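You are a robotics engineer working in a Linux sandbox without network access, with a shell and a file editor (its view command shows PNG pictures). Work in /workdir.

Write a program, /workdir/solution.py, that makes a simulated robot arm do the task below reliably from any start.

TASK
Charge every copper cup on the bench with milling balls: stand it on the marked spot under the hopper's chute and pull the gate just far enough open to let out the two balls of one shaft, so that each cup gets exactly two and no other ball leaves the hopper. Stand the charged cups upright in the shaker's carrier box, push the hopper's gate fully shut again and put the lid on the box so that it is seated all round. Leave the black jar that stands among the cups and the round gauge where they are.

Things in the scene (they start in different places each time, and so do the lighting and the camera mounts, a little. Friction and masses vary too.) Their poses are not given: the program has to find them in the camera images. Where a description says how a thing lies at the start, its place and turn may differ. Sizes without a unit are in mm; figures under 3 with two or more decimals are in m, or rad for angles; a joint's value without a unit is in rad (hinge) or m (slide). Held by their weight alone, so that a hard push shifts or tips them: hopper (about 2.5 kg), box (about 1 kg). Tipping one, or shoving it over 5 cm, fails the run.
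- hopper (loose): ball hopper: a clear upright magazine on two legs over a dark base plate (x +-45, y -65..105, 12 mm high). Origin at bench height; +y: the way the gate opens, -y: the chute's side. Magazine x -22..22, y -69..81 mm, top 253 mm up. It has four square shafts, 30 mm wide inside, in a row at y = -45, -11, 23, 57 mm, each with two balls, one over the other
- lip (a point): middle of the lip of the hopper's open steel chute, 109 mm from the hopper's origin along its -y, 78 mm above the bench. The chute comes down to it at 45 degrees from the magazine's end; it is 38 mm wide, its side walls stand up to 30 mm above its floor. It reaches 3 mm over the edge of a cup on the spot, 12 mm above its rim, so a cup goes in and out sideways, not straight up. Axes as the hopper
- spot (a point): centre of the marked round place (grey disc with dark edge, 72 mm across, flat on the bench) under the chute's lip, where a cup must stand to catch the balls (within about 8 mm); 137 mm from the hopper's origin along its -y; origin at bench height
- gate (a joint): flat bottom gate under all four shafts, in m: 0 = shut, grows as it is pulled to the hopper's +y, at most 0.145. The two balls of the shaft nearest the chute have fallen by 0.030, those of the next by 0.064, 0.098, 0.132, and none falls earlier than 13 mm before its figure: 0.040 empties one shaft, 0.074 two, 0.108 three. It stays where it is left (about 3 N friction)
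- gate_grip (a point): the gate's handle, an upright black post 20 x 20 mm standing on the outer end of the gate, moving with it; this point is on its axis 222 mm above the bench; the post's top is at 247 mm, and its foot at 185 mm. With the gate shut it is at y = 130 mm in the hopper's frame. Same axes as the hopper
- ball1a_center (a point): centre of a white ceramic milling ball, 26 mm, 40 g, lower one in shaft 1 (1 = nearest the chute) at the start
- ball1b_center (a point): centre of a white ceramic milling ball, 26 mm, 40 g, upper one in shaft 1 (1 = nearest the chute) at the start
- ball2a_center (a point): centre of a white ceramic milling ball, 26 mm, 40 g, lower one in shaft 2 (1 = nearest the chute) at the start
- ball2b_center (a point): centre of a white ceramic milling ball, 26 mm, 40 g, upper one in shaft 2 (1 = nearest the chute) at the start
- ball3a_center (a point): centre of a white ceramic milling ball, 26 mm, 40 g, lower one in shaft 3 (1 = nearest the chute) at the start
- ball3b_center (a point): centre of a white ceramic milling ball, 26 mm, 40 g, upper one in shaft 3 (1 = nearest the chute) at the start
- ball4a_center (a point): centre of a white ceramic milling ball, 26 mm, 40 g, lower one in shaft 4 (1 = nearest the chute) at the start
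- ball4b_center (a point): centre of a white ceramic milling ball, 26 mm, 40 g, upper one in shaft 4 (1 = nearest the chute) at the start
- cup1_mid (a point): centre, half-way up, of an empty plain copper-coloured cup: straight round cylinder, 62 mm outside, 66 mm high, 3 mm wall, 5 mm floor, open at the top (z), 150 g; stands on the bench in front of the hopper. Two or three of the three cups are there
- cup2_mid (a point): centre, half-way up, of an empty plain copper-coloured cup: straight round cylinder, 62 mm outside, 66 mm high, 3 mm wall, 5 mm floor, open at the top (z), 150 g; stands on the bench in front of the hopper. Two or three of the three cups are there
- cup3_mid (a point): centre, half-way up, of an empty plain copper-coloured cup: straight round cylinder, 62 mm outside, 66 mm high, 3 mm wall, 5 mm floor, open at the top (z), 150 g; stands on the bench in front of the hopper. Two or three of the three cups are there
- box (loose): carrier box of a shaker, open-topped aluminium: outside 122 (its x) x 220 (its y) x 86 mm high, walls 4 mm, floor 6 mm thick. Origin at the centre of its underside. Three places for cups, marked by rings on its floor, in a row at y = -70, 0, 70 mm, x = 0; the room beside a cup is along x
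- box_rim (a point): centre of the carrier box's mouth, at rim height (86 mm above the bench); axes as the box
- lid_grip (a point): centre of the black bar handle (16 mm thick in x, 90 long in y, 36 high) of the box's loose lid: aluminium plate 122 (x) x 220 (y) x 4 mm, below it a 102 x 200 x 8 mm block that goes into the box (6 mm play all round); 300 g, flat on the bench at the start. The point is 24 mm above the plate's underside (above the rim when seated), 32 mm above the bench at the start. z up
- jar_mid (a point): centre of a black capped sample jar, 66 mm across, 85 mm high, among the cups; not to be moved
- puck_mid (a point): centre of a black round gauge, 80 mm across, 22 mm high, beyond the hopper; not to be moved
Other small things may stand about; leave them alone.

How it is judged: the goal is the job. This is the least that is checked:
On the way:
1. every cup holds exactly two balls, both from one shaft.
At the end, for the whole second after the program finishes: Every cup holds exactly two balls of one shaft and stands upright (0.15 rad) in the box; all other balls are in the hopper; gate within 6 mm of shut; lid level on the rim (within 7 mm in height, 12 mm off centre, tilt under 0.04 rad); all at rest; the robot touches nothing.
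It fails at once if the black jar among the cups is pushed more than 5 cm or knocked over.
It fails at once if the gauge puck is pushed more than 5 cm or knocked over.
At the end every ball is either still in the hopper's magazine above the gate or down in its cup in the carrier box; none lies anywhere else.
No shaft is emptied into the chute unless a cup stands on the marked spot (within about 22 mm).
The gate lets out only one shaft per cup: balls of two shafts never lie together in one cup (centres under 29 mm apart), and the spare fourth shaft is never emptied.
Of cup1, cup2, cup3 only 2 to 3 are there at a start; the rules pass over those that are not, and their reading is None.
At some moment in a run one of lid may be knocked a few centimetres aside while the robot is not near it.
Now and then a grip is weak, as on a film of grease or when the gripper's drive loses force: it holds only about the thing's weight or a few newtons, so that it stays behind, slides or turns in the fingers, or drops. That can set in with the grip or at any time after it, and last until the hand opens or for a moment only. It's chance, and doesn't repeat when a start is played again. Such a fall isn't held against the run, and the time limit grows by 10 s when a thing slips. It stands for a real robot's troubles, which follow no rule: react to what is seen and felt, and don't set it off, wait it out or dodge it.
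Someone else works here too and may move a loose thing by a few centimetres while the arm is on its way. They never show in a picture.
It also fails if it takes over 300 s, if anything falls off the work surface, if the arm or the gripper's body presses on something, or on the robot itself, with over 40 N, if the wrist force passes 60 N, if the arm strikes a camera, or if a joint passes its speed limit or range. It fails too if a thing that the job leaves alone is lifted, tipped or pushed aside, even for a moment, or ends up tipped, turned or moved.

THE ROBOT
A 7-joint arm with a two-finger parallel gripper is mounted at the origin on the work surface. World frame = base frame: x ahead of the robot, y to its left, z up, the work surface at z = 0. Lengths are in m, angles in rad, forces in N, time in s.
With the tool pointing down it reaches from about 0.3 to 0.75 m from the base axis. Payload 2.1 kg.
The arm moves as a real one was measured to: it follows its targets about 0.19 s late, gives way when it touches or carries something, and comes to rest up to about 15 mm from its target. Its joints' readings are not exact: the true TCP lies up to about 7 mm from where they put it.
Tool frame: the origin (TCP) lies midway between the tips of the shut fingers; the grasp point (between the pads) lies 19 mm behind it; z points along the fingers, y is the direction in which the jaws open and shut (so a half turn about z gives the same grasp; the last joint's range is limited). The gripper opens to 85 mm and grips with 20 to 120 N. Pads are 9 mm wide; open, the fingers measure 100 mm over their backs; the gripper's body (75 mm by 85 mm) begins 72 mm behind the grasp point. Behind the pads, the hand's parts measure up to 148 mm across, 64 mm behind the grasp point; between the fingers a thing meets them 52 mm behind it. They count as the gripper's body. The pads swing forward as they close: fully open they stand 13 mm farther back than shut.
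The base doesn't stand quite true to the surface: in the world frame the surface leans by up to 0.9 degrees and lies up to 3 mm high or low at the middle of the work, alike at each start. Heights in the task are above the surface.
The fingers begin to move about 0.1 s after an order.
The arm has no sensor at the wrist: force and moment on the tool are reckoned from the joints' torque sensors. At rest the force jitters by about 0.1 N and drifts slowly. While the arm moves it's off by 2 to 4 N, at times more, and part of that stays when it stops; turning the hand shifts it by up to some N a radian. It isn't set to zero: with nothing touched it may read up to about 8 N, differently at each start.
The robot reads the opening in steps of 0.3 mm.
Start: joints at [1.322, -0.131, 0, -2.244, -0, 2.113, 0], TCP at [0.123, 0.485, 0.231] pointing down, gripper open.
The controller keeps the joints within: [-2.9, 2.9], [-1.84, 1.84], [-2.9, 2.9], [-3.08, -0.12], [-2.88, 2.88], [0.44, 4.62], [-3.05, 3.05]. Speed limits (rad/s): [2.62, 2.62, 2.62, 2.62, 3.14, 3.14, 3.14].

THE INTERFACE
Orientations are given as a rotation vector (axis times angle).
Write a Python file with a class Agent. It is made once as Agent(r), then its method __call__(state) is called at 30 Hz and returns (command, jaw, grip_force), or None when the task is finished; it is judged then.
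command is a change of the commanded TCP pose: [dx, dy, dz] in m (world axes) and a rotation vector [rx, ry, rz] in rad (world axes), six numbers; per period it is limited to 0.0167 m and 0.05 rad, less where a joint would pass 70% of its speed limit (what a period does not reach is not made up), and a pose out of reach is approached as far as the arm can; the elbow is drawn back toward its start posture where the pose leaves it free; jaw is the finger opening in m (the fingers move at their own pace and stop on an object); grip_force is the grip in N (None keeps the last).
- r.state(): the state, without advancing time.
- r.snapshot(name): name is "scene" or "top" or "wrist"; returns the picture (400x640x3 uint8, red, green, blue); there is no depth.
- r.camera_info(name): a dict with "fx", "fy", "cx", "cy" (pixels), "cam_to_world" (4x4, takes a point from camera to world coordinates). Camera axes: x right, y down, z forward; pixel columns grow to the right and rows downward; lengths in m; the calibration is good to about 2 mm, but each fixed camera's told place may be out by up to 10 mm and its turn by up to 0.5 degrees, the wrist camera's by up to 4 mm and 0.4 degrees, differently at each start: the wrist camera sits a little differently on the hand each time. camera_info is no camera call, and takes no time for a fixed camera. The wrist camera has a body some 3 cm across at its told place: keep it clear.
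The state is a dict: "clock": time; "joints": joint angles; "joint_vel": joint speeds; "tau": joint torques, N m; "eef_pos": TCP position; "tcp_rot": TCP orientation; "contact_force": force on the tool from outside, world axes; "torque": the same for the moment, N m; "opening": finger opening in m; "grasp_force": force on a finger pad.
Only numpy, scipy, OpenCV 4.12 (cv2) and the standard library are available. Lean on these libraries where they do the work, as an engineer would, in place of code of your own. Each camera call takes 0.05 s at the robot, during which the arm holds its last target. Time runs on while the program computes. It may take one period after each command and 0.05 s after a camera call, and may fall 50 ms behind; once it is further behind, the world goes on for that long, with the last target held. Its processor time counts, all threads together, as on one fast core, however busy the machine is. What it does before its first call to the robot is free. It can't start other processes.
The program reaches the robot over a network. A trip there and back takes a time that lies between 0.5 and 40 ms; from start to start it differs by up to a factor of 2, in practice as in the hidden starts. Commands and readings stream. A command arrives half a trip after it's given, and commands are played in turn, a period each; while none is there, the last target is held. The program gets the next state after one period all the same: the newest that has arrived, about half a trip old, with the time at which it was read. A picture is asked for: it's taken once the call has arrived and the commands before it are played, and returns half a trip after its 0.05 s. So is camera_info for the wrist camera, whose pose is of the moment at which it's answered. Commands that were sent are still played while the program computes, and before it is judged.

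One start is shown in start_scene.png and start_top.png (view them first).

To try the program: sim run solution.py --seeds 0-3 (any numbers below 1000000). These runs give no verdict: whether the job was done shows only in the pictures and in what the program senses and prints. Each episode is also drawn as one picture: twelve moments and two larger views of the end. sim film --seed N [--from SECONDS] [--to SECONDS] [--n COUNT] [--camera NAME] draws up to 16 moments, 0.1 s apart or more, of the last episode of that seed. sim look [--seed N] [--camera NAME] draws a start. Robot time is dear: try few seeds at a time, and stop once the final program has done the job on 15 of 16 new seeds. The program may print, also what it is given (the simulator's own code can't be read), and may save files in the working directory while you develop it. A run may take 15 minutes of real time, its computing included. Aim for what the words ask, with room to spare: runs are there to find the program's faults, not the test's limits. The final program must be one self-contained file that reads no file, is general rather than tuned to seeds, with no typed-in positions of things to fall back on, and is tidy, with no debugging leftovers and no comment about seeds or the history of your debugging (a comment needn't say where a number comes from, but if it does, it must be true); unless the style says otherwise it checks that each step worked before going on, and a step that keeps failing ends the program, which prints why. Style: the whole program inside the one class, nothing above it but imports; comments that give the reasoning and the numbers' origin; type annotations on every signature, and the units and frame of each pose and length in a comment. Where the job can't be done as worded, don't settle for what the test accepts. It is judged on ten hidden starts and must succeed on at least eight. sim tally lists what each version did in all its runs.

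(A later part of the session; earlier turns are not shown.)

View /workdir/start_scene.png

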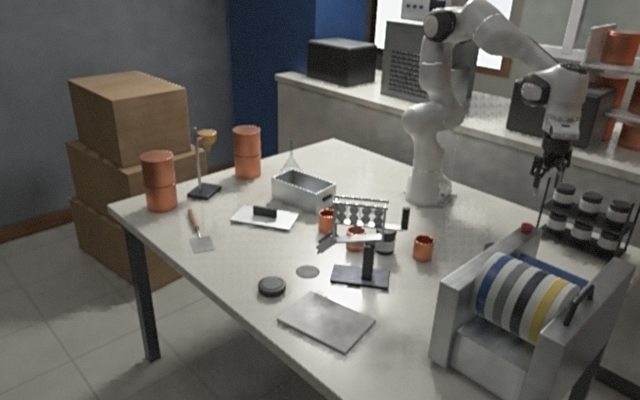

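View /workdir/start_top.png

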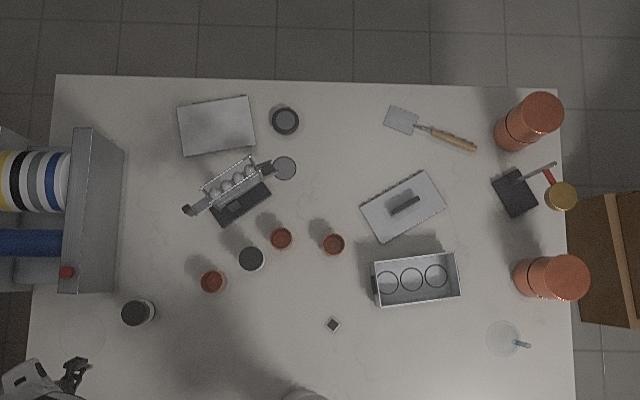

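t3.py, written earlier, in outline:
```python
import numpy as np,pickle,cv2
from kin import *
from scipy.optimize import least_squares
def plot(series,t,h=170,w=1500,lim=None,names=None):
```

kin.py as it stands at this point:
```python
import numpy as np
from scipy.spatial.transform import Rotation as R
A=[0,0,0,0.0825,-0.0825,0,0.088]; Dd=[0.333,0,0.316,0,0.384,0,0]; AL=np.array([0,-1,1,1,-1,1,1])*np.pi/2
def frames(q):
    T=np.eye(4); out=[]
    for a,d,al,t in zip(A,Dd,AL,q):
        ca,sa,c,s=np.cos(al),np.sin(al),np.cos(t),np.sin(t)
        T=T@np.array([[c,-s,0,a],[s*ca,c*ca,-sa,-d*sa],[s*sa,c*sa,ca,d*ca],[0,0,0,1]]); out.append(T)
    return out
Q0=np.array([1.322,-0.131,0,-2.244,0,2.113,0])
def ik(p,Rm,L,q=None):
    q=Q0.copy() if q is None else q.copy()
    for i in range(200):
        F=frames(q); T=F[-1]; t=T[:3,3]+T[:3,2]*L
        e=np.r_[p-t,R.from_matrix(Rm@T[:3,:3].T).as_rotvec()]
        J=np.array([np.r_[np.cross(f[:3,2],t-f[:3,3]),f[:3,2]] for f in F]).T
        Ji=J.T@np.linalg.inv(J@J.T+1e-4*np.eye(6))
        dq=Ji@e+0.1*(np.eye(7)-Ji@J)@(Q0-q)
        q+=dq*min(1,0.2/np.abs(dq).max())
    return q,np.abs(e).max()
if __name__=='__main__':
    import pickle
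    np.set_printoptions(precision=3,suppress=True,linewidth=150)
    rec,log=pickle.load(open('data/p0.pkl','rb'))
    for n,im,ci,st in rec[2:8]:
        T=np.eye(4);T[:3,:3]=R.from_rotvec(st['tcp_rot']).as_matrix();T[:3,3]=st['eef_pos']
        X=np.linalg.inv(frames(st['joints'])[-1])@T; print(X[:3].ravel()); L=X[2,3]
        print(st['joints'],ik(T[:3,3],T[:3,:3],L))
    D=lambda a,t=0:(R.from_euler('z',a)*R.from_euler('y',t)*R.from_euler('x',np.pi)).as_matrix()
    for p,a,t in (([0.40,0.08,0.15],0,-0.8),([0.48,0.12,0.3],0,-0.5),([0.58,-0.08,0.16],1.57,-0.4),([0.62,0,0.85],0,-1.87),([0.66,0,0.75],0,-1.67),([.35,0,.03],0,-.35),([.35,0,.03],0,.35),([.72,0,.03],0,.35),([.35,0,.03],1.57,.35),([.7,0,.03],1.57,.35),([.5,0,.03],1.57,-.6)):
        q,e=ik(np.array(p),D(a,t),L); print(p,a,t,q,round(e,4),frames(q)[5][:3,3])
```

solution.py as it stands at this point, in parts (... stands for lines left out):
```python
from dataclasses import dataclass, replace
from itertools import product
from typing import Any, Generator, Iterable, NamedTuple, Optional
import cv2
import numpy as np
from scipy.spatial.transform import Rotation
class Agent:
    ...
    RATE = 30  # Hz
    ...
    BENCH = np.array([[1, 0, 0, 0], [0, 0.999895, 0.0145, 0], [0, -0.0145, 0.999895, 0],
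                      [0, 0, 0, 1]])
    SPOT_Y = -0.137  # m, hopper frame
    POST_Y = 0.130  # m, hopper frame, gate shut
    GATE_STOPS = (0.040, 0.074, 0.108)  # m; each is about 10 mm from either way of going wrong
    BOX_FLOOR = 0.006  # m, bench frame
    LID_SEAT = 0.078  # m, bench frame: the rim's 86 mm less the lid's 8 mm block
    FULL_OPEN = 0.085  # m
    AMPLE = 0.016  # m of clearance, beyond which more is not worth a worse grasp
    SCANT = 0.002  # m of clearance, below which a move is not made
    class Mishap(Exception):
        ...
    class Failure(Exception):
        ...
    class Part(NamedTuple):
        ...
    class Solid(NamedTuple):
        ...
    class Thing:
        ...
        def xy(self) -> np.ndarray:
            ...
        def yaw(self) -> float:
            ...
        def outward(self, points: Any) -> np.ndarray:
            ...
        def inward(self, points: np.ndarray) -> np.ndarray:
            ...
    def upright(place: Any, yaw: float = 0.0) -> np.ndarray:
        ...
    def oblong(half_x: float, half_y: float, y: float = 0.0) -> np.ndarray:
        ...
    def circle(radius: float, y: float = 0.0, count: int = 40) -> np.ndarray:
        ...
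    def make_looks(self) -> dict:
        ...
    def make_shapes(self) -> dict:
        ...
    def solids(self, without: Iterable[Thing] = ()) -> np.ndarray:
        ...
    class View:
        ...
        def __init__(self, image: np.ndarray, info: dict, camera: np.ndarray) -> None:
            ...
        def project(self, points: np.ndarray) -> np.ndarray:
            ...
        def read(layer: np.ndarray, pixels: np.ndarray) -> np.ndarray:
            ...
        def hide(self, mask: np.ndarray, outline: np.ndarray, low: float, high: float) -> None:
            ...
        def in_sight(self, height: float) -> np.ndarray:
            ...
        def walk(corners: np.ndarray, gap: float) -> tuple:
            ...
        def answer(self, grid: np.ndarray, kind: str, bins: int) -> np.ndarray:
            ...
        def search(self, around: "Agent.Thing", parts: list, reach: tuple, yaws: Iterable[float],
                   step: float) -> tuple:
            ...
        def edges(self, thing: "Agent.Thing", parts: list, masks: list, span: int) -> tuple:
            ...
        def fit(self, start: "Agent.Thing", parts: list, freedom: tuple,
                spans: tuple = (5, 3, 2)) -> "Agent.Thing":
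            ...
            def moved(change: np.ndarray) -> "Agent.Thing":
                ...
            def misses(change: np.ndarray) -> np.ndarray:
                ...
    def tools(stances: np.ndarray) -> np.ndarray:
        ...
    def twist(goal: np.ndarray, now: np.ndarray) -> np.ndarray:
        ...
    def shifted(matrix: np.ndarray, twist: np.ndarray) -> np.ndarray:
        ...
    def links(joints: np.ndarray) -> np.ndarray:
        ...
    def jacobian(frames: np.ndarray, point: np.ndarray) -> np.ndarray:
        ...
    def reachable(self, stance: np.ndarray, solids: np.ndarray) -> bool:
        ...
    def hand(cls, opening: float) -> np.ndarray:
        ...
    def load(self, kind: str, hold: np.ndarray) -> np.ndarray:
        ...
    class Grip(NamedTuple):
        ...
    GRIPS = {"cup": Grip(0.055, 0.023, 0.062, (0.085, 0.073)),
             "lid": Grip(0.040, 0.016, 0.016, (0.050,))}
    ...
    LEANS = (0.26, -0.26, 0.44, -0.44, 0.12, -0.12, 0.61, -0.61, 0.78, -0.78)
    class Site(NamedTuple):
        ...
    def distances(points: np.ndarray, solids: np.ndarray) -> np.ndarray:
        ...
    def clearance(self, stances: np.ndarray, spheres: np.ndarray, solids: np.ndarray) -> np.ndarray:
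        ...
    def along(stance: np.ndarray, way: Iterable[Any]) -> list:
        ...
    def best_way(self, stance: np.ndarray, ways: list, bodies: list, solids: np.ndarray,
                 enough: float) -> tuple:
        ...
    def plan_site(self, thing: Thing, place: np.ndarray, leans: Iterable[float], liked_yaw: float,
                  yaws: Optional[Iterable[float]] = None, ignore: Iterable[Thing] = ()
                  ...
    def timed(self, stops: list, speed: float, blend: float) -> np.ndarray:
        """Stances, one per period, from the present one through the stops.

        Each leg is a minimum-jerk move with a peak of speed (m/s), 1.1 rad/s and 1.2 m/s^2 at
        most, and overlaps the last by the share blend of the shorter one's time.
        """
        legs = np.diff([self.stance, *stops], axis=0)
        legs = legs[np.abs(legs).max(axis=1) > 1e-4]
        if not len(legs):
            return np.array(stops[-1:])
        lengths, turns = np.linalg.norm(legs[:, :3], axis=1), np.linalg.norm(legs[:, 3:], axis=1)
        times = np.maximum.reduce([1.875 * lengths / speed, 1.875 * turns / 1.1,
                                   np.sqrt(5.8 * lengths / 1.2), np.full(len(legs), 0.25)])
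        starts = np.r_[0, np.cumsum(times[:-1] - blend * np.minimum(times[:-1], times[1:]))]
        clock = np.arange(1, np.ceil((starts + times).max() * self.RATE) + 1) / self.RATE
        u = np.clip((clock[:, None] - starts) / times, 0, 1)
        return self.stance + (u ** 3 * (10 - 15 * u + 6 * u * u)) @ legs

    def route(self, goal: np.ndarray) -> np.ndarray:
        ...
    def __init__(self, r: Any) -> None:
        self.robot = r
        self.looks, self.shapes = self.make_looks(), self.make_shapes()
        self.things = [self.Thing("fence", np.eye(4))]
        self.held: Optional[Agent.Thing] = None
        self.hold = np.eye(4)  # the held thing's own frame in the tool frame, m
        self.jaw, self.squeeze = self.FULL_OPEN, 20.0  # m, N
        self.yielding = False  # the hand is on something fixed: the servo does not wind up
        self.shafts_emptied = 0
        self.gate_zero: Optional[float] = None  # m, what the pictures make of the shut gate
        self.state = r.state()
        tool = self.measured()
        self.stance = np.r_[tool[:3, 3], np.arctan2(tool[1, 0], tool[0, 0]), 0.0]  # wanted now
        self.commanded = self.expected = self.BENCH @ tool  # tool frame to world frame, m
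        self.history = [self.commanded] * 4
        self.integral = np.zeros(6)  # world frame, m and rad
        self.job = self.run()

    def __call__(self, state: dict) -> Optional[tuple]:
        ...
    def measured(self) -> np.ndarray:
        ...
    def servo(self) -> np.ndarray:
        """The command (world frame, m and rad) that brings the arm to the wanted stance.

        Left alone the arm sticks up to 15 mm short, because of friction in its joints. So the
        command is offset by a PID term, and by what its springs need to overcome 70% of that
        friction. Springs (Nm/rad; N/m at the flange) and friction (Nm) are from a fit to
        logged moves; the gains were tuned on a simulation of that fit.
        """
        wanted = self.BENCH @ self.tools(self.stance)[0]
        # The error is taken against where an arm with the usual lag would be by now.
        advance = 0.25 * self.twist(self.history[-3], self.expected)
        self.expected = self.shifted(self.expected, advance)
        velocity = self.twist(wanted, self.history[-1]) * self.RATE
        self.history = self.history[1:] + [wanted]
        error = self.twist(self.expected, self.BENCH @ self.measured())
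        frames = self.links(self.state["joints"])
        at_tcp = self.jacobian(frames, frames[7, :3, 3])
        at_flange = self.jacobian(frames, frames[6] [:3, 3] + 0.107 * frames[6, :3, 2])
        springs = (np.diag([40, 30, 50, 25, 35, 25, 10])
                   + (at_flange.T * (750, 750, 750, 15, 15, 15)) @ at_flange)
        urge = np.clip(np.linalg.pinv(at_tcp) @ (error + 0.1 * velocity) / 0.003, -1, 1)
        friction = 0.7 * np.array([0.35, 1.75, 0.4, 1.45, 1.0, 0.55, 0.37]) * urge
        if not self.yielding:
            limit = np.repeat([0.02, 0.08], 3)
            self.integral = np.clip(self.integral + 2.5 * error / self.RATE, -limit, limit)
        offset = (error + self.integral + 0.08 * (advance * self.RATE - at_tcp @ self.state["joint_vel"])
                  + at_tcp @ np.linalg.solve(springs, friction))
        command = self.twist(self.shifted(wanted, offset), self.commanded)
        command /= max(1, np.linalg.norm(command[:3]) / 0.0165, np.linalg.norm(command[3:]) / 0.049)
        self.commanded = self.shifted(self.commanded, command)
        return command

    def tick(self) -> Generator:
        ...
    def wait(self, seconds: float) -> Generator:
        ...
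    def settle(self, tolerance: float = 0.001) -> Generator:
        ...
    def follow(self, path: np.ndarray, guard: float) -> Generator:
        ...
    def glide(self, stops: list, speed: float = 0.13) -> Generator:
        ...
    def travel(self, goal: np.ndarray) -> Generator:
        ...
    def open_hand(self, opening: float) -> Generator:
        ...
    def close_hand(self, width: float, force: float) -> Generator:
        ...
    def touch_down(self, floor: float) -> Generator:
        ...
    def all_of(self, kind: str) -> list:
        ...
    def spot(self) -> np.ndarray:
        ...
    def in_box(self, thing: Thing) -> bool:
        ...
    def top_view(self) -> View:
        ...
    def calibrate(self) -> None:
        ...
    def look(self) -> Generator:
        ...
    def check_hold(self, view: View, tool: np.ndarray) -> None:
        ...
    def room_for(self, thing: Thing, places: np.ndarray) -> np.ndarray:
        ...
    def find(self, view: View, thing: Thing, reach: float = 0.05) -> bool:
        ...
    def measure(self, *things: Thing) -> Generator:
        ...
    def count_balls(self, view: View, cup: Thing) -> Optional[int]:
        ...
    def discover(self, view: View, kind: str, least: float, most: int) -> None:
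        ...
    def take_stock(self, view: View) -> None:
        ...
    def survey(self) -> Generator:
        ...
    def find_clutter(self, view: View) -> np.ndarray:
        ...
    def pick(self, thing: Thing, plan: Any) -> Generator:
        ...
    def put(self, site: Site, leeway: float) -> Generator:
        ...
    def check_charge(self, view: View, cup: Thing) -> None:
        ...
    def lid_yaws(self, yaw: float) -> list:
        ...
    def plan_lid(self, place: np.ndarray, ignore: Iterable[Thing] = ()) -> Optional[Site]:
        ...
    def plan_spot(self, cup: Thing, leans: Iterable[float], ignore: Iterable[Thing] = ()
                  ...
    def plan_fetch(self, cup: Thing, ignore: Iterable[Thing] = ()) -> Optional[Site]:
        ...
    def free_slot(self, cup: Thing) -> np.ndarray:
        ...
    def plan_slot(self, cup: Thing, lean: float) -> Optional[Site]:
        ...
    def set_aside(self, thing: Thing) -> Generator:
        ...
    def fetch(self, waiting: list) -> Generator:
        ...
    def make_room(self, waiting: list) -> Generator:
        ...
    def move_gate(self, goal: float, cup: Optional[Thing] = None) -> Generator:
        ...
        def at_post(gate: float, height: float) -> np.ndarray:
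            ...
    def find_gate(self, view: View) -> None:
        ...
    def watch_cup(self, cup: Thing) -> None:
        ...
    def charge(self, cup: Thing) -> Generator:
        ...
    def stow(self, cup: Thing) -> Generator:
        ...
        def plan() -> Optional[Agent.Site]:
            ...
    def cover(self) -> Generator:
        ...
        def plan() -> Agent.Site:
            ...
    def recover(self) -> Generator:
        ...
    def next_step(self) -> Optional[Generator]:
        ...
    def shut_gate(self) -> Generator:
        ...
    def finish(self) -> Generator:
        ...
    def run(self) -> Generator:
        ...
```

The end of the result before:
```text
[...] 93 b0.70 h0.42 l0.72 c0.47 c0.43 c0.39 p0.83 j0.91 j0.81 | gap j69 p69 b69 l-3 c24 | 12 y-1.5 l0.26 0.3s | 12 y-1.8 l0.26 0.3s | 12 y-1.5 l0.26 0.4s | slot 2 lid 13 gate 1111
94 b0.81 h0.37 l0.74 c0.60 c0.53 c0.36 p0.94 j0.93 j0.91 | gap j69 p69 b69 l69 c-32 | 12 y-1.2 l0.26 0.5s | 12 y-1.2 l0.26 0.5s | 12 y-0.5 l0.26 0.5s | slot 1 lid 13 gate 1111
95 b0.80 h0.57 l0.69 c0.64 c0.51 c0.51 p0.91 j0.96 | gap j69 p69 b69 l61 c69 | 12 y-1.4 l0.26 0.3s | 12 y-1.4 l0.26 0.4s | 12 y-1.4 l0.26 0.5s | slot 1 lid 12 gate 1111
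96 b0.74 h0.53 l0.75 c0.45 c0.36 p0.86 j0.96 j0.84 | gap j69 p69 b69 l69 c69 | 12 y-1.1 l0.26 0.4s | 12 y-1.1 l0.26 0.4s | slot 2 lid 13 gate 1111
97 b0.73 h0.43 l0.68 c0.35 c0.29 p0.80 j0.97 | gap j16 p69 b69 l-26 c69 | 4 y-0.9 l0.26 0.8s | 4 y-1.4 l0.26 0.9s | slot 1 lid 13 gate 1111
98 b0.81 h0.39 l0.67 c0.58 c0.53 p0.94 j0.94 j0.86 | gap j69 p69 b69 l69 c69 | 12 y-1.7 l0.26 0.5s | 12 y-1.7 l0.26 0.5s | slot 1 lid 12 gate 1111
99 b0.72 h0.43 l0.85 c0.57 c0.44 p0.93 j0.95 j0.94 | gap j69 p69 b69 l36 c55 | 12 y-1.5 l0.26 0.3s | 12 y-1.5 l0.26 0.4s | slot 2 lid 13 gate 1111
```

```bash
cd /workdir; cat > show.py <<'E'
import sys,pickle,numpy as np,cv2,glob
import solution; A=solution.Agent
a=A.__new__(A); LK=a.make_looks()
d=sys.argv[1]; d=sorted(glob.glob('runs/*'))[-1] if d=='last' else 'runs/'+d
ims=[]
for k in sys.argv[2:]:
    f=open(f'{d}/{k}.pkl','rb'); im,info,cam,op=pickle.load(f); v=A.View(im,info,cam); o=(255*(im[...,::-1]/255)**.8).astype('u1').copy(); fits=[]
    while True:
        try: fits.append(pickle.load(f))
        except EOFError: break
    keep=[]
    for t in sorted(fits,key=lambda t:-t[4]):
        if not any(t[0]==u[0] and t[1]==u[1] and np.linalg.norm(t[2][:2,3]-u[2][:2,3])<.05 for u in keep): keep.append(t)
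    for kind,n,pose,gate,sup,sol,clear in keep:
        v.solids=sol; v.clear=np.unpackbits(clear).reshape(400,640); th=A.Thing(kind,pose,gate); parts=LK[kind][:n]
        pts,g,nn,fd=v.edges(th,parts,[v.in_sight(pose[2,3]+p.high) for p in parts],2); px=v.project(th.outward(pts+np.outer(g,(0,gate,0))))
        for p,q in zip(px,fd): cv2.circle(o,tuple(np.round(p).astype(int).tolist()),0,(0,255,0) if np.linalg.norm(p-q)<1.5 else (255,0,255))
        c=v.project(pose[:3,3]); cv2.putText(o,'%s %.2f'%(kind,sup),tuple(np.clip(c,0,(560,395)).astype(int).tolist()),0,.4,(0,255,255))
    cv2.putText(o,k,(5,20),0,.7,(0,255,255),2); ims.append(o)
c=3 if len(ims)>6 else 2
while len(ims)%c: ims.append(ims[0]*0)
cv2.imwrite('m.png',np.vstack([np.hstack(ims[i:i+c]) for i in range(0,len(ims),c)]))
E
time sim run dev.py --seeds 3; cat runs/$(ls runs | tail -1)/log.txt
```

```text
seed 3: ran (78.4 s, 10.96 s of it while the program computed)
  peaks (forces smoothed over 0.04 s; joint_speed as a share of its limit): {'wrist_N': 13.2, 'joint_speed': 0.53}; upsets: ['cup1 was moved 25 mm at 7.9 s', 'lid knocked at 41.7 s']
  printed:
    DIR /workdir/runs/225801780
    49 s: the gate stays at 0.038 m instead of 0.040 m; trying again
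    62 s: a cup holds 2 balls instead of 0; trying again
    71 s: the fingers shut to 0.000 m instead of 0.020 m; trying again
    Stopped: a step failed four times, last because the fingers shut to 0.000 m instead of 0.020 m
seed 3 drawn, picture: /workdir/pics/film_4_3.png
1 run
0.0 VIEW 1 [0.123 0.481 0.239 1.322 0.   ]
0.0 VIEW 2 [0.123 0.481 0.239 1.322 0.   ]
4.7 VIEW 3 [0.5   0.056 0.36  0.    0.   ]
4.7   find 3 box True [ 462.3 -248.5    2.2] d [-9.7 -5.5  2.2] yaw -7.5 g 0.0 sup [0.36, 0.98]
4.7   find 3 hopper True [621.   42.3   2.9] d [ -1.  -11.7   2.9] yaw 20.3 g 0.7 sup [0.22, 0.89]
4.7   find 3 lid True [ 650.7 -275.     0.9] d [-13.3   7.    0.9] yaw 9.1 g 0.0 sup [0.35, 0.53]
4.7   find 3 cup True [ 4.526e+02 -5.290e+01  4.000e-01] d [-4.4 -4.9  0.4] yaw -0.0 g 0.0 sup [0.55, 0.56]
4.7   find 3 cup True [454.3  90.7   0. ] d [ 0.3 -5.3  0. ] yaw 0.0 g 0.0 sup [0.9, 0.87]
4.7   find 3 cup True [462.6 243.7  -2.1] d [ 5.6 -5.3 -2.1] yaw 0.0 g 0.0 sup [0.95, 0.93]
4.7   find 3 puck False [811.  63.   0.] d [0. 0. 0.] yaw 0.0 g 0.0 sup [0.01, 0.0]
4.7   find 3 jar True [ 3.819e+02  1.668e+02 -2.000e-01] d [ 5.9 -1.2 -0.2] yaw -0.0 g 0.0 sup [0.72, 0.69]
4.7   find 3 jar False [271. 435.   0.] d [0. 0. 0.] yaw 0.0 g 0.0 sup [0.0, 0.0]
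4.7   find 3 box True [ 462.3 -248.6    2.3] d [-8.7 -0.3  2.3] yaw -7.6 g 0.0 sup [0.53, 0.99]
4.7   find 3 hopper True [621.   42.4   2.7] d [ 0.  -6.3  2.7] yaw 20.3 g 0.6 sup [0.89, 0.89]
4.7   find 3 lid True [ 6.535e+02 -2.924e+02  5.000e-01] d [-9.5 -5.2  0.5] yaw 9.1 g 0.0 sup [0.39, 0.71]
4.7   find 3 cup True [ 4.527e+02 -5.290e+01  2.000e-01] d [-3.3  0.3  0.2] yaw -0.0 g 0.0 sup [0.56, 0.55]
4.7   find 3 cup True [4.543e+02 9.060e+01 3.000e-01] d [ 1.3 -0.1  0.3] yaw 0.0 g 0.0 sup [0.83, 0.83]
4.7   find 3 cup True [462.6 243.   -1.1] d [ 6.6 -0.7 -1.1] yaw 0.0 g 0.0 sup [0.93, 0.95]
4.7   find 3 puck False [810.   57.7   0. ] d [0. 0. 0.] yaw 0.0 g 0.0 sup [0.01, 0.01]
4.7   find 3 jar True [3.821e+02 1.667e+02 2.000e-01] d [7.1 4.  0.2] yaw -0.0 g 0.0 sup [0.67, 0.69]
4.7   find 3 jar False [270.  429.7   0. ] d [0. 0. 0.] yaw 0.0 g 0.0 sup [0.0, 0.0]
4.7 STEP fetch
8.9 VIEW 4 [ 0.457 -0.065  0.105 -1.216  0.26 ]
8.9   find 4 cup True [440.3 -22.7  -3.5] d [-12.4  30.2  -3.7] yaw 0.0 g 0.0 sup [0.01, 1.0]
8.9   find 4 cup False [4.543e+02 9.060e+01 3.000e-01] d [0. 0. 0.] yaw 0.0 g 0.0 sup [0.0, 0.09]
10.3 VIEW 5 [ 0.445 -0.035  0.102 -1.216  0.26 ]
10.3   find 5 cup True [441.7 -25.4  -2.4] d [ 1.4 -2.7  1.1] yaw -0.0 g 0.0 sup [1.0, 1.0]
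10.3   find 5 cup False [4.543e+02 9.060e+01 3.000e-01] d [0. 0. 0.] yaw 0.0 g 0.0 sup [0.23, 0.24]
10.3   balls 0
12.5 close [ 0.44  -0.02   0.03  -1.216  0.26 ] [-0.6 -1.3 -0.9]
12.9 closed 0.06006 68.21412233286537
13.9 VIEW 6 [ 0.44  -0.02   0.05  -1.216  0.26 ]
13.9   hold [ -2.8  -0.  -21. ] sup 0.99 tilt [0.004 0.003]
17.9 VIEW 7 [ 0.692 -0.149  0.147 -1.216  0.26 ]
17.9   hold [ -2.9   0.1 -20.8] sup 1.00 tilt [0.001 0.008]
17.9   find 7 hopper True [621.   53.3  -1.1] d [-0.  10.9 -3.8] yaw 20.6 g 0.6 sup [0.09, 0.98]
17.9   find 7 lid True [ 6.496e+02 -2.675e+02  2.000e-01] d [-3.9 24.9 -0.3] yaw 9.7 g 0.0 sup [0.06, 0.82]
17.9 PUT [ 0.668 -0.073  0.033 -1.212  0.26 ] 0.085 [[0.007, -0.018, 0.072]] [[0.0, 0.0, 0.004], [0.011, -0.028, 0.004], [0.011, -0.028, 0.02]] 0.012
21.5 touch -2.2 xyerr [-0.6  0. ]
23.1 VIEW 8 [ 0.675 -0.091  0.103 -1.212  0.26 ]
23.1   find 8 cup True [666.5 -76.4  -3.4] d [-1.9 -1.  -0. ] yaw 0.4 g 0.0 sup [1.0, 0.03]
23.1   find 8 hopper True [6.203e+02 5.220e+01 2.000e-01] d [-0.7 -1.1  1.3] yaw 20.4 g 0.6 sup [0.72, 0.72]
23.1   find 8 lid True [ 6.565e+02 -2.641e+02  1.000e-01] d [ 7.   3.4 -0.1] yaw 10.6 g 0.0 sup [0.5, 0.77]
23.1 STEP charge
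26.8 VIEW 9 [0.575 0.175 0.29  0.356 0.   ]
26.8   find 9 hopper True [620.2  45.9   1.2] d [-0.2 -6.3  1. ] yaw 20.3 g 2.0 sup [0.44, 0.76]
26.8   gate 2.2 [0.0, 0.23, 0.05, 0.03, 0.0, 0.57, 0.05, 0.03, 0.01, 0.01, 0.0]
29.4 close [0.574 0.17  0.213 0.355 0.   ] [ 0.6 -0.8 -1.3]
29.9 closed 0.019383 22.836512625217438
29.9 VIEW 10 [0.574 0.17  0.213 0.355 0.   ]
29.9   find 10 cup True [ 6.686e+02 -7.830e+01  2.000e-01] d [ 2.1 -2.   3.6] yaw 0.4 g 0.0 sup [0.68, 0.66]
32.9 VIEW 11 [0.561 0.204 0.291 0.355 0.   ]
32.9   find 11 hopper True [619.8  44.5   1.9] d [-0.1 -1.3  0.6] yaw 20.4 g 37.0 sup [0.83, 0.83]
32.9   gate 37.0 [0.0, 0.0, 0.03, 0.03, 0.0, 0.73, 0.05, 0.03, 0.1, 0.01, 0.0]
34.5 close [0.562 0.201 0.214 0.356 0.   ] [-1.4 -0.6  0.4]
35.0 closed 0.019383 22.02629864215851
35.0 VIEW 12 [0.562 0.201 0.214 0.356 0.   ]
35.0   find 12 cup True [ 6.747e+02 -9.210e+01 -1.000e-01] d [  8.2 -15.7   3.3] yaw 0.4 g 0.0 sup [0.05, 0.87]
37.0 VIEW 13 [0.561 0.203 0.292 0.356 0.   ]
37.0   find 13 hopper True [619.7  44.6   1. ] d [-0.1  0.1 -0.9] yaw 20.3 g 35.3 sup [0.85, 0.85]
37.0   gate 35.2 [0.0, 0.0, 0.14, 0.03, 0.0, 0.75, 0.06, 0.0, 0.01, 0.01, 0.0]
38.6 close [0.562 0.2   0.213 0.354 0.   ] [-1.3 -0.4  0.3]
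39.1 closed 0.019383 22.052917778491974
39.1 VIEW 14 [0.562 0.2   0.213 0.354 0.   ]
39.1   find 14 cup True [ 6.744e+02 -9.220e+01 -1.000e-01] d [  7.9 -15.8   3.3] yaw 0.4 g 0.0 sup [0.04, 0.87]
41.2 VIEW 15 [0.562 0.201 0.291 0.354 0.   ]
41.2   find 15 hopper True [619.7  44.6   0.9] d [-0.1 -0.  -0.1] yaw 20.2 g 35.6 sup [0.8, 0.8]
41.2   gate 35.6 [0.0, 0.0, 0.06, 0.03, 0.0, 0.7, 0.06, 0.0, 0.05, 0.0, 0.0]
42.7 close [0.562 0.2   0.213 0.353 0.   ] [-1.5 -0.1  0.4]
43.2 closed 0.019383 21.980439126491547
43.2 VIEW 16 [0.562 0.2   0.213 0.353 0.   ]
43.2   find 16 cup True [674.8 -92.3  -0. ] d [  8.3 -15.9   3.3] yaw 0.4 g 0.0 sup [0.04, 0.87]
45.2 VIEW 17 [0.562 0.201 0.291 0.353 0.   ]
45.2   find 17 hopper True [619.6  44.5   1.7] d [-0.1 -0.1  0.8] yaw 20.3 g 34.4 sup [0.81, 0.81]
45.2   gate 34.3 [0.0, 0.0, 0.11, 0.03, 0.03, 0.67, 0.06, 0.0, 0.05, 0.0, 0.0]
46.9 close [0.563 0.199 0.214 0.355 0.   ] [-1.4  0.1  0.6]
47.4 closed 0.019383 21.991315484046936
47.4 VIEW 18 [0.563 0.199 0.214 0.355 0.   ]
47.4   find 18 cup True [675.  -92.2  -0. ] d [  8.5 -15.8   3.3] yaw 0.4 g 0.0 sup [0.05, 0.87]
49.1 RECOVER
49.5 STEP fetch
59.0 VIEW 19 [ 0.679 -0.094  0.099 -0.954  0.44 ]
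59.0   find 19 cup True [669.9 -85.6  -3.4] d [ 3.4 -9.2  0. ] yaw 0.5 g 0.0 sup [0.01, 1.0]
59.0   find 19 lid True [ 6.212e+02 -2.666e+02 -1.000e-01] d [-35.4  -2.5  -0.2] yaw 11.6 g 0.0 sup [0.26, 0.52]
61.9 VIEW 20 [ 0.675 -0.098  0.102 -1.216  0.26 ]
61.9   find 20 cup True [670.5 -84.2  -1.3] d [0.5 1.3 2. ] yaw 0.5 g 0.0 sup [0.58, 0.58]
61.9   find 20 lid True [ 6.085e+02 -2.670e+02 -3.000e-01] d [-12.7  -0.4  -0.2] yaw 8.7 g 0.0 sup [0.71, 0.83]
61.9   balls 2
61.9 RECOVER
61.9 STEP charge
67.2 VIEW 21 [0.561 0.202 0.292 0.355 0.   ]
67.2   find 21 hopper True [6.202e+02 4.500e+01 5.000e-01] d [ 0.5  0.6 -1.2] yaw 20.0 g 36.0 sup [0.75, 0.81]
67.2   gate 35.9 [0.0, 0.11, 0.04, 0.02, 0.0, 0.6, 0.11, 0.0, 0.0, 0.01, 0.01]
70.1 close [0.564 0.201 0.213 0.348 0.   ] [39.3  0.3 -0.4]
70.7 RECOVER
71.4 STEP charge
73.6 VIEW 22 [0.564 0.201 0.291 0.348 0.   ]
73.6   find 22 hopper True [6.198e+02 4.530e+01 6.000e-01] d [-0.6  0.2  0.1] yaw 20.0 g 35.8 sup [0.78, 0.78]
73.6   gate 35.8 [0.0, 0.17, 0.03, 0.0, 0.05, 0.59, 0.11, 0.03, 0.0, 0.01, 0.01]
76.5 close [0.564 0.201 0.213 0.349 0.   ] [38.9  0.1 -0.6]

real	2m5.197s
user	0m0.027s
sys	0m0.011s
```

```bash
cd /workdir; cat > pl.py <<'E'
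import sys,glob,numpy as np,cv2
from t3 import plot
d=sys.argv[1]; d=sorted(glob.glob('runs/*'))[-1] if d=='last' else 'runs/'+d
x=np.fromfile(d+'/num.bin').reshape(-1,31); x=x[(x[:,0]>=float(sys.argv[2]))&(x[:,0]<=float(sys.argv[3]))]; t=x[:,0]
S=[x[:,1:4].T,np.clip(x[:,6:9].T*1e3,-10,10),np.clip(x[:,9:12].T*1e3,-30,30),x[:,12:15].T,[x[:,15]*1e3,x[:,16],x[:,30]*20],x[:,17:20].T*1e3,x[:,[25,26,27,28]].T]
cv2.imwrite('m2.png',plot(S,t,names=['stance','err mm','rot err mrad','force','open/grasp/held','integral','q3 q4 q5 q6'],w=1700,h=160))
E
python3 pl.py last 0 80; python3 show.py last 3 5 6 7 8 9 12 19 20
```

View /workdir/m.png

View /workdir/m2.png

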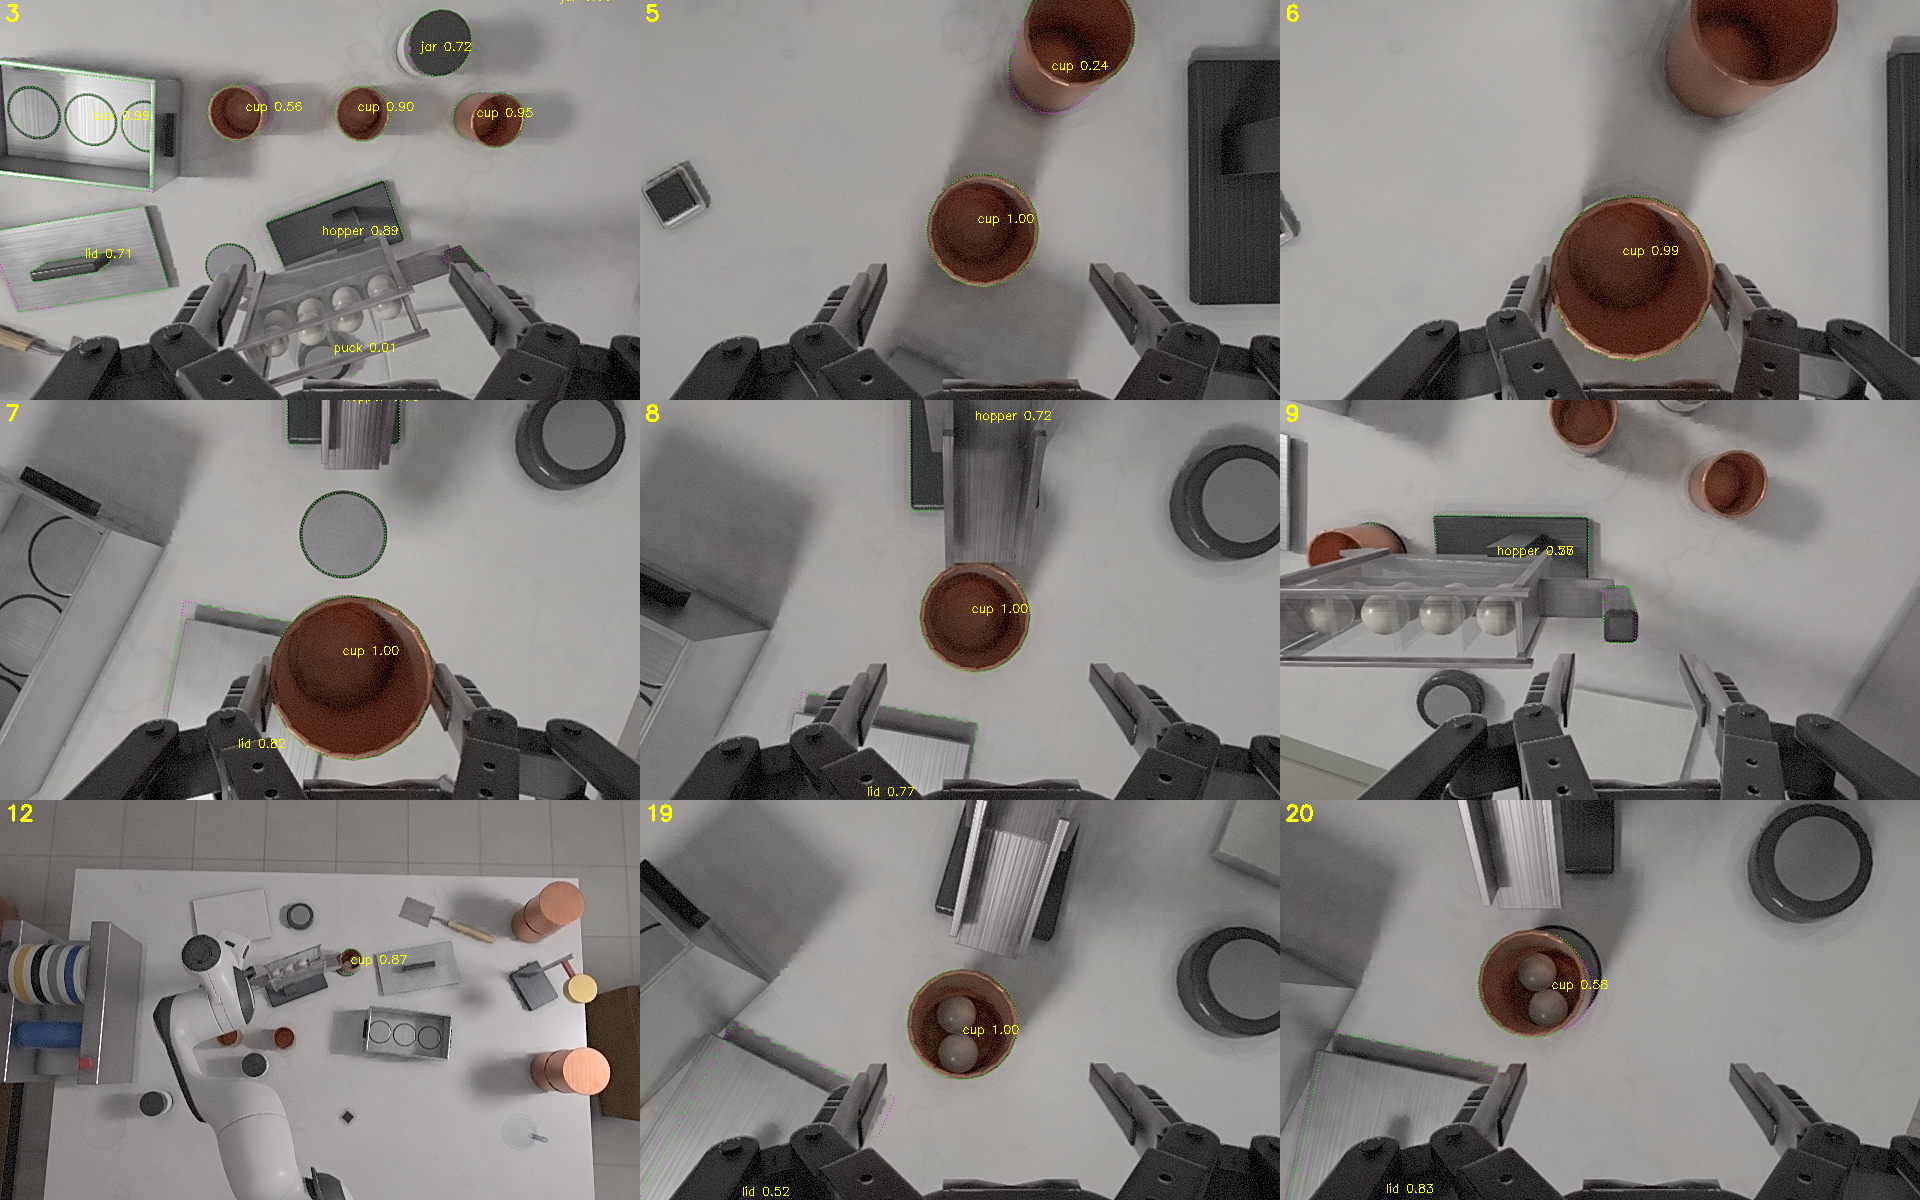

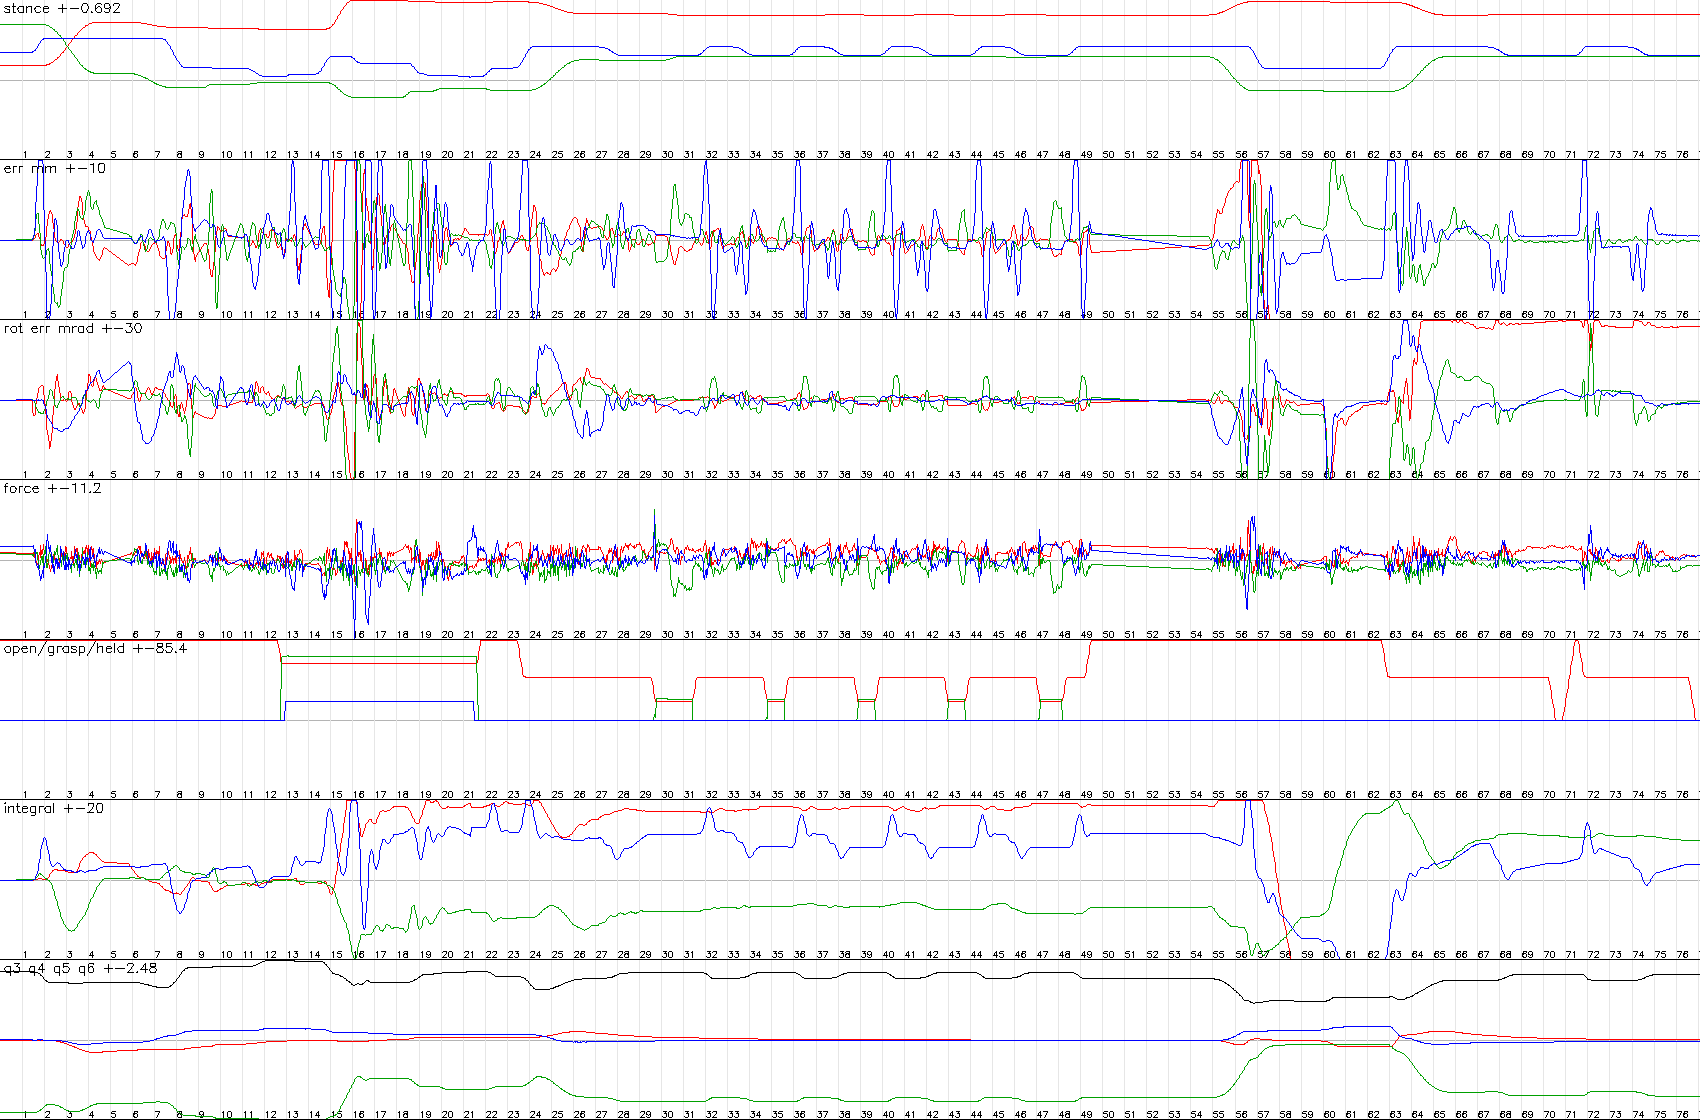

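```bash
cd /workdir; python3 - <<'E'
s=open('solution.py').read()
s=s.replace("friction = 0.7 *","friction = self.G[3] *").replace("self.integral + 2.5 * error","self.integral + self.G[1] * error").replace("offset = (error + self.integral + 0.08 *","offset = (self.G[0]*error + self.integral + self.G[2] *").replace("/ 0.003, -1, 1)","/ self.G[4], -1, 1)").replace("self.history[-3]","self.history[-self.G[5]]").replace("[self.commanded] * 4","[self.commanded] * 7").replace("/ 1.2), np.full(len(legs), 0.25)","/ 0.6), np.full(len(legs), 0.35)")
s+='''
import pickle
class Agent(Agent):
    def run(s):
        s.log=[]; s.G=(.5,2,.08,.7,.004,4)
        yield from s.follow(s.timed([np.r_[s.stance[:2],.42,s.stance[3:]],np.array([.45,.1,.42,0,0])],.38,.5),99)
        for s.G in [(1,2.5,.08,.7,.003,4),(.5,2,.08,.7,.004,4),(.5,2,0,.7,.004,4),(.3,1.5,.12,.7,.003,5),(.6,2,.16,.6,.003,5)]:
            o=[]
            for st,v in (([.58,-.1,.42,-1,.26],.35),([.583,-.098,.32,-1,.26],.13),([.575,-.07,.32,-1,.26],.08),([.45,.1,.42,0,0],.35),([.45,.1,.34,0,0],.13),([.45,.1,.42,0,0],.2)):
                st=np.array(st); d=st[:3]-s.stance[:3]; d/=np.linalg.norm(d); n=len(s.log)
                yield from s.follow(s.timed([st],v,0),99); m=len(s.log)-n; yield from s.wait(.9)
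                E=np.array([(np.linalg.inv(s.BENCH)@np.r_[l[0]['eef_pos'],1])[:3]-st[:3] for l in s.log[n:]])*1e3
                o.append([np.linalg.norm(E-np.outer(E@d,d),axis=1).max(),(E@d).max(),*np.linalg.norm(E[[m+10,m+17,m+25]],axis=1)])
            print(s.G); print(np.round(o,1).T)
        pickle.dump(s.log,open('/workdir/data/s.pkl','wb'))
    def __call__(s,st):
        o=super().__call__(st); s.log.append((st,s.commanded.copy(),s.expected.copy())); return o
'''
open('probe3.py','w').write(s)
E
sim run probe3.py --seeds 3
```

```text
seed 3: ran (70.31 s)
  peaks (forces smoothed over 0.04 s; joint_speed as a share of its limit): {'wrist_N': 1.53, 'joint_speed': 0.34}; upsets: ['lid knocked at 41.7 s']
  printed:
    (1, 2.5, 0.08, 0.7, 0.003, 4)
    [[4.5 4.  1.7 5.4 1.9 1.8]
     [0.2 0.9 0.3 0.1 1.  1.3]
     [4.2 1.  1.7 1.4 1.3 2.5]
     [2.4 0.9 1.2 1.5 1.3 1.6]
     [2.5 0.8 1.  1.7 1.3 0.7]]
    (0.5, 2, 0.08, 0.7, 0.004, 4)
    [[ 6.5  7.2  1.6  6.4  2.4  1.5]
     [ 1.4 -0.2  0.1  0.   0.1  2.1]
     [ 2.6  1.3  1.5  1.8  1.   1.2]
     [ 2.4  1.3  1.1  2.1  0.9  0.5]
     [ 3.2  0.9  1.   1.6  0.9  0.5]]
    (0.5, 2, 0, 0.7, 0.004, 4)
    [[ 7.3  7.2  1.9  8.6  2.4  2.6]
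     [ 0.6 -1.   1.5 -0.4  0.6  4. ]
     [ 3.3  1.7  2.   2.   1.9  2.7]
     [ 3.9  1.2  1.8  1.6  0.6  2.2]
     [ 3.   1.3  1.8  1.3  0.6  1.4]]
    (0.3, 1.5, 0.12, 0.7, 0.003, 5)
    [[ 7.6  5.2  1.3  6.2  2.5  1.9]
     [-0.5 -1.1 -0.8 -1.5  0.6  1.2]
     [ 2.9  2.   1.4  2.6  1.2  0.2]
     [ 3.5  1.8  1.3  3.6  1.1  0.4]
     [ 3.7  1.3  1.2  2.9  1.1  0.9]]
    (0.6, 2, 0.16, 0.6, 0.003, 5)
    [[ 6.1  4.8  1.5  5.5  3.6  3.5]
     [-0.8 -0.5 -0.1 -0.6  1.8  0.4]
     [ 4.8  1.9  0.3  3.6  1.9  1. ]
     [ 3.7  1.5  0.3  3.1  2.2  0.7]
     [ 3.6  1.3  0.4  2.2  0.5  0.7]]
seed 3 drawn, picture: /workdir/pics/film_5_3.png
1 run
```

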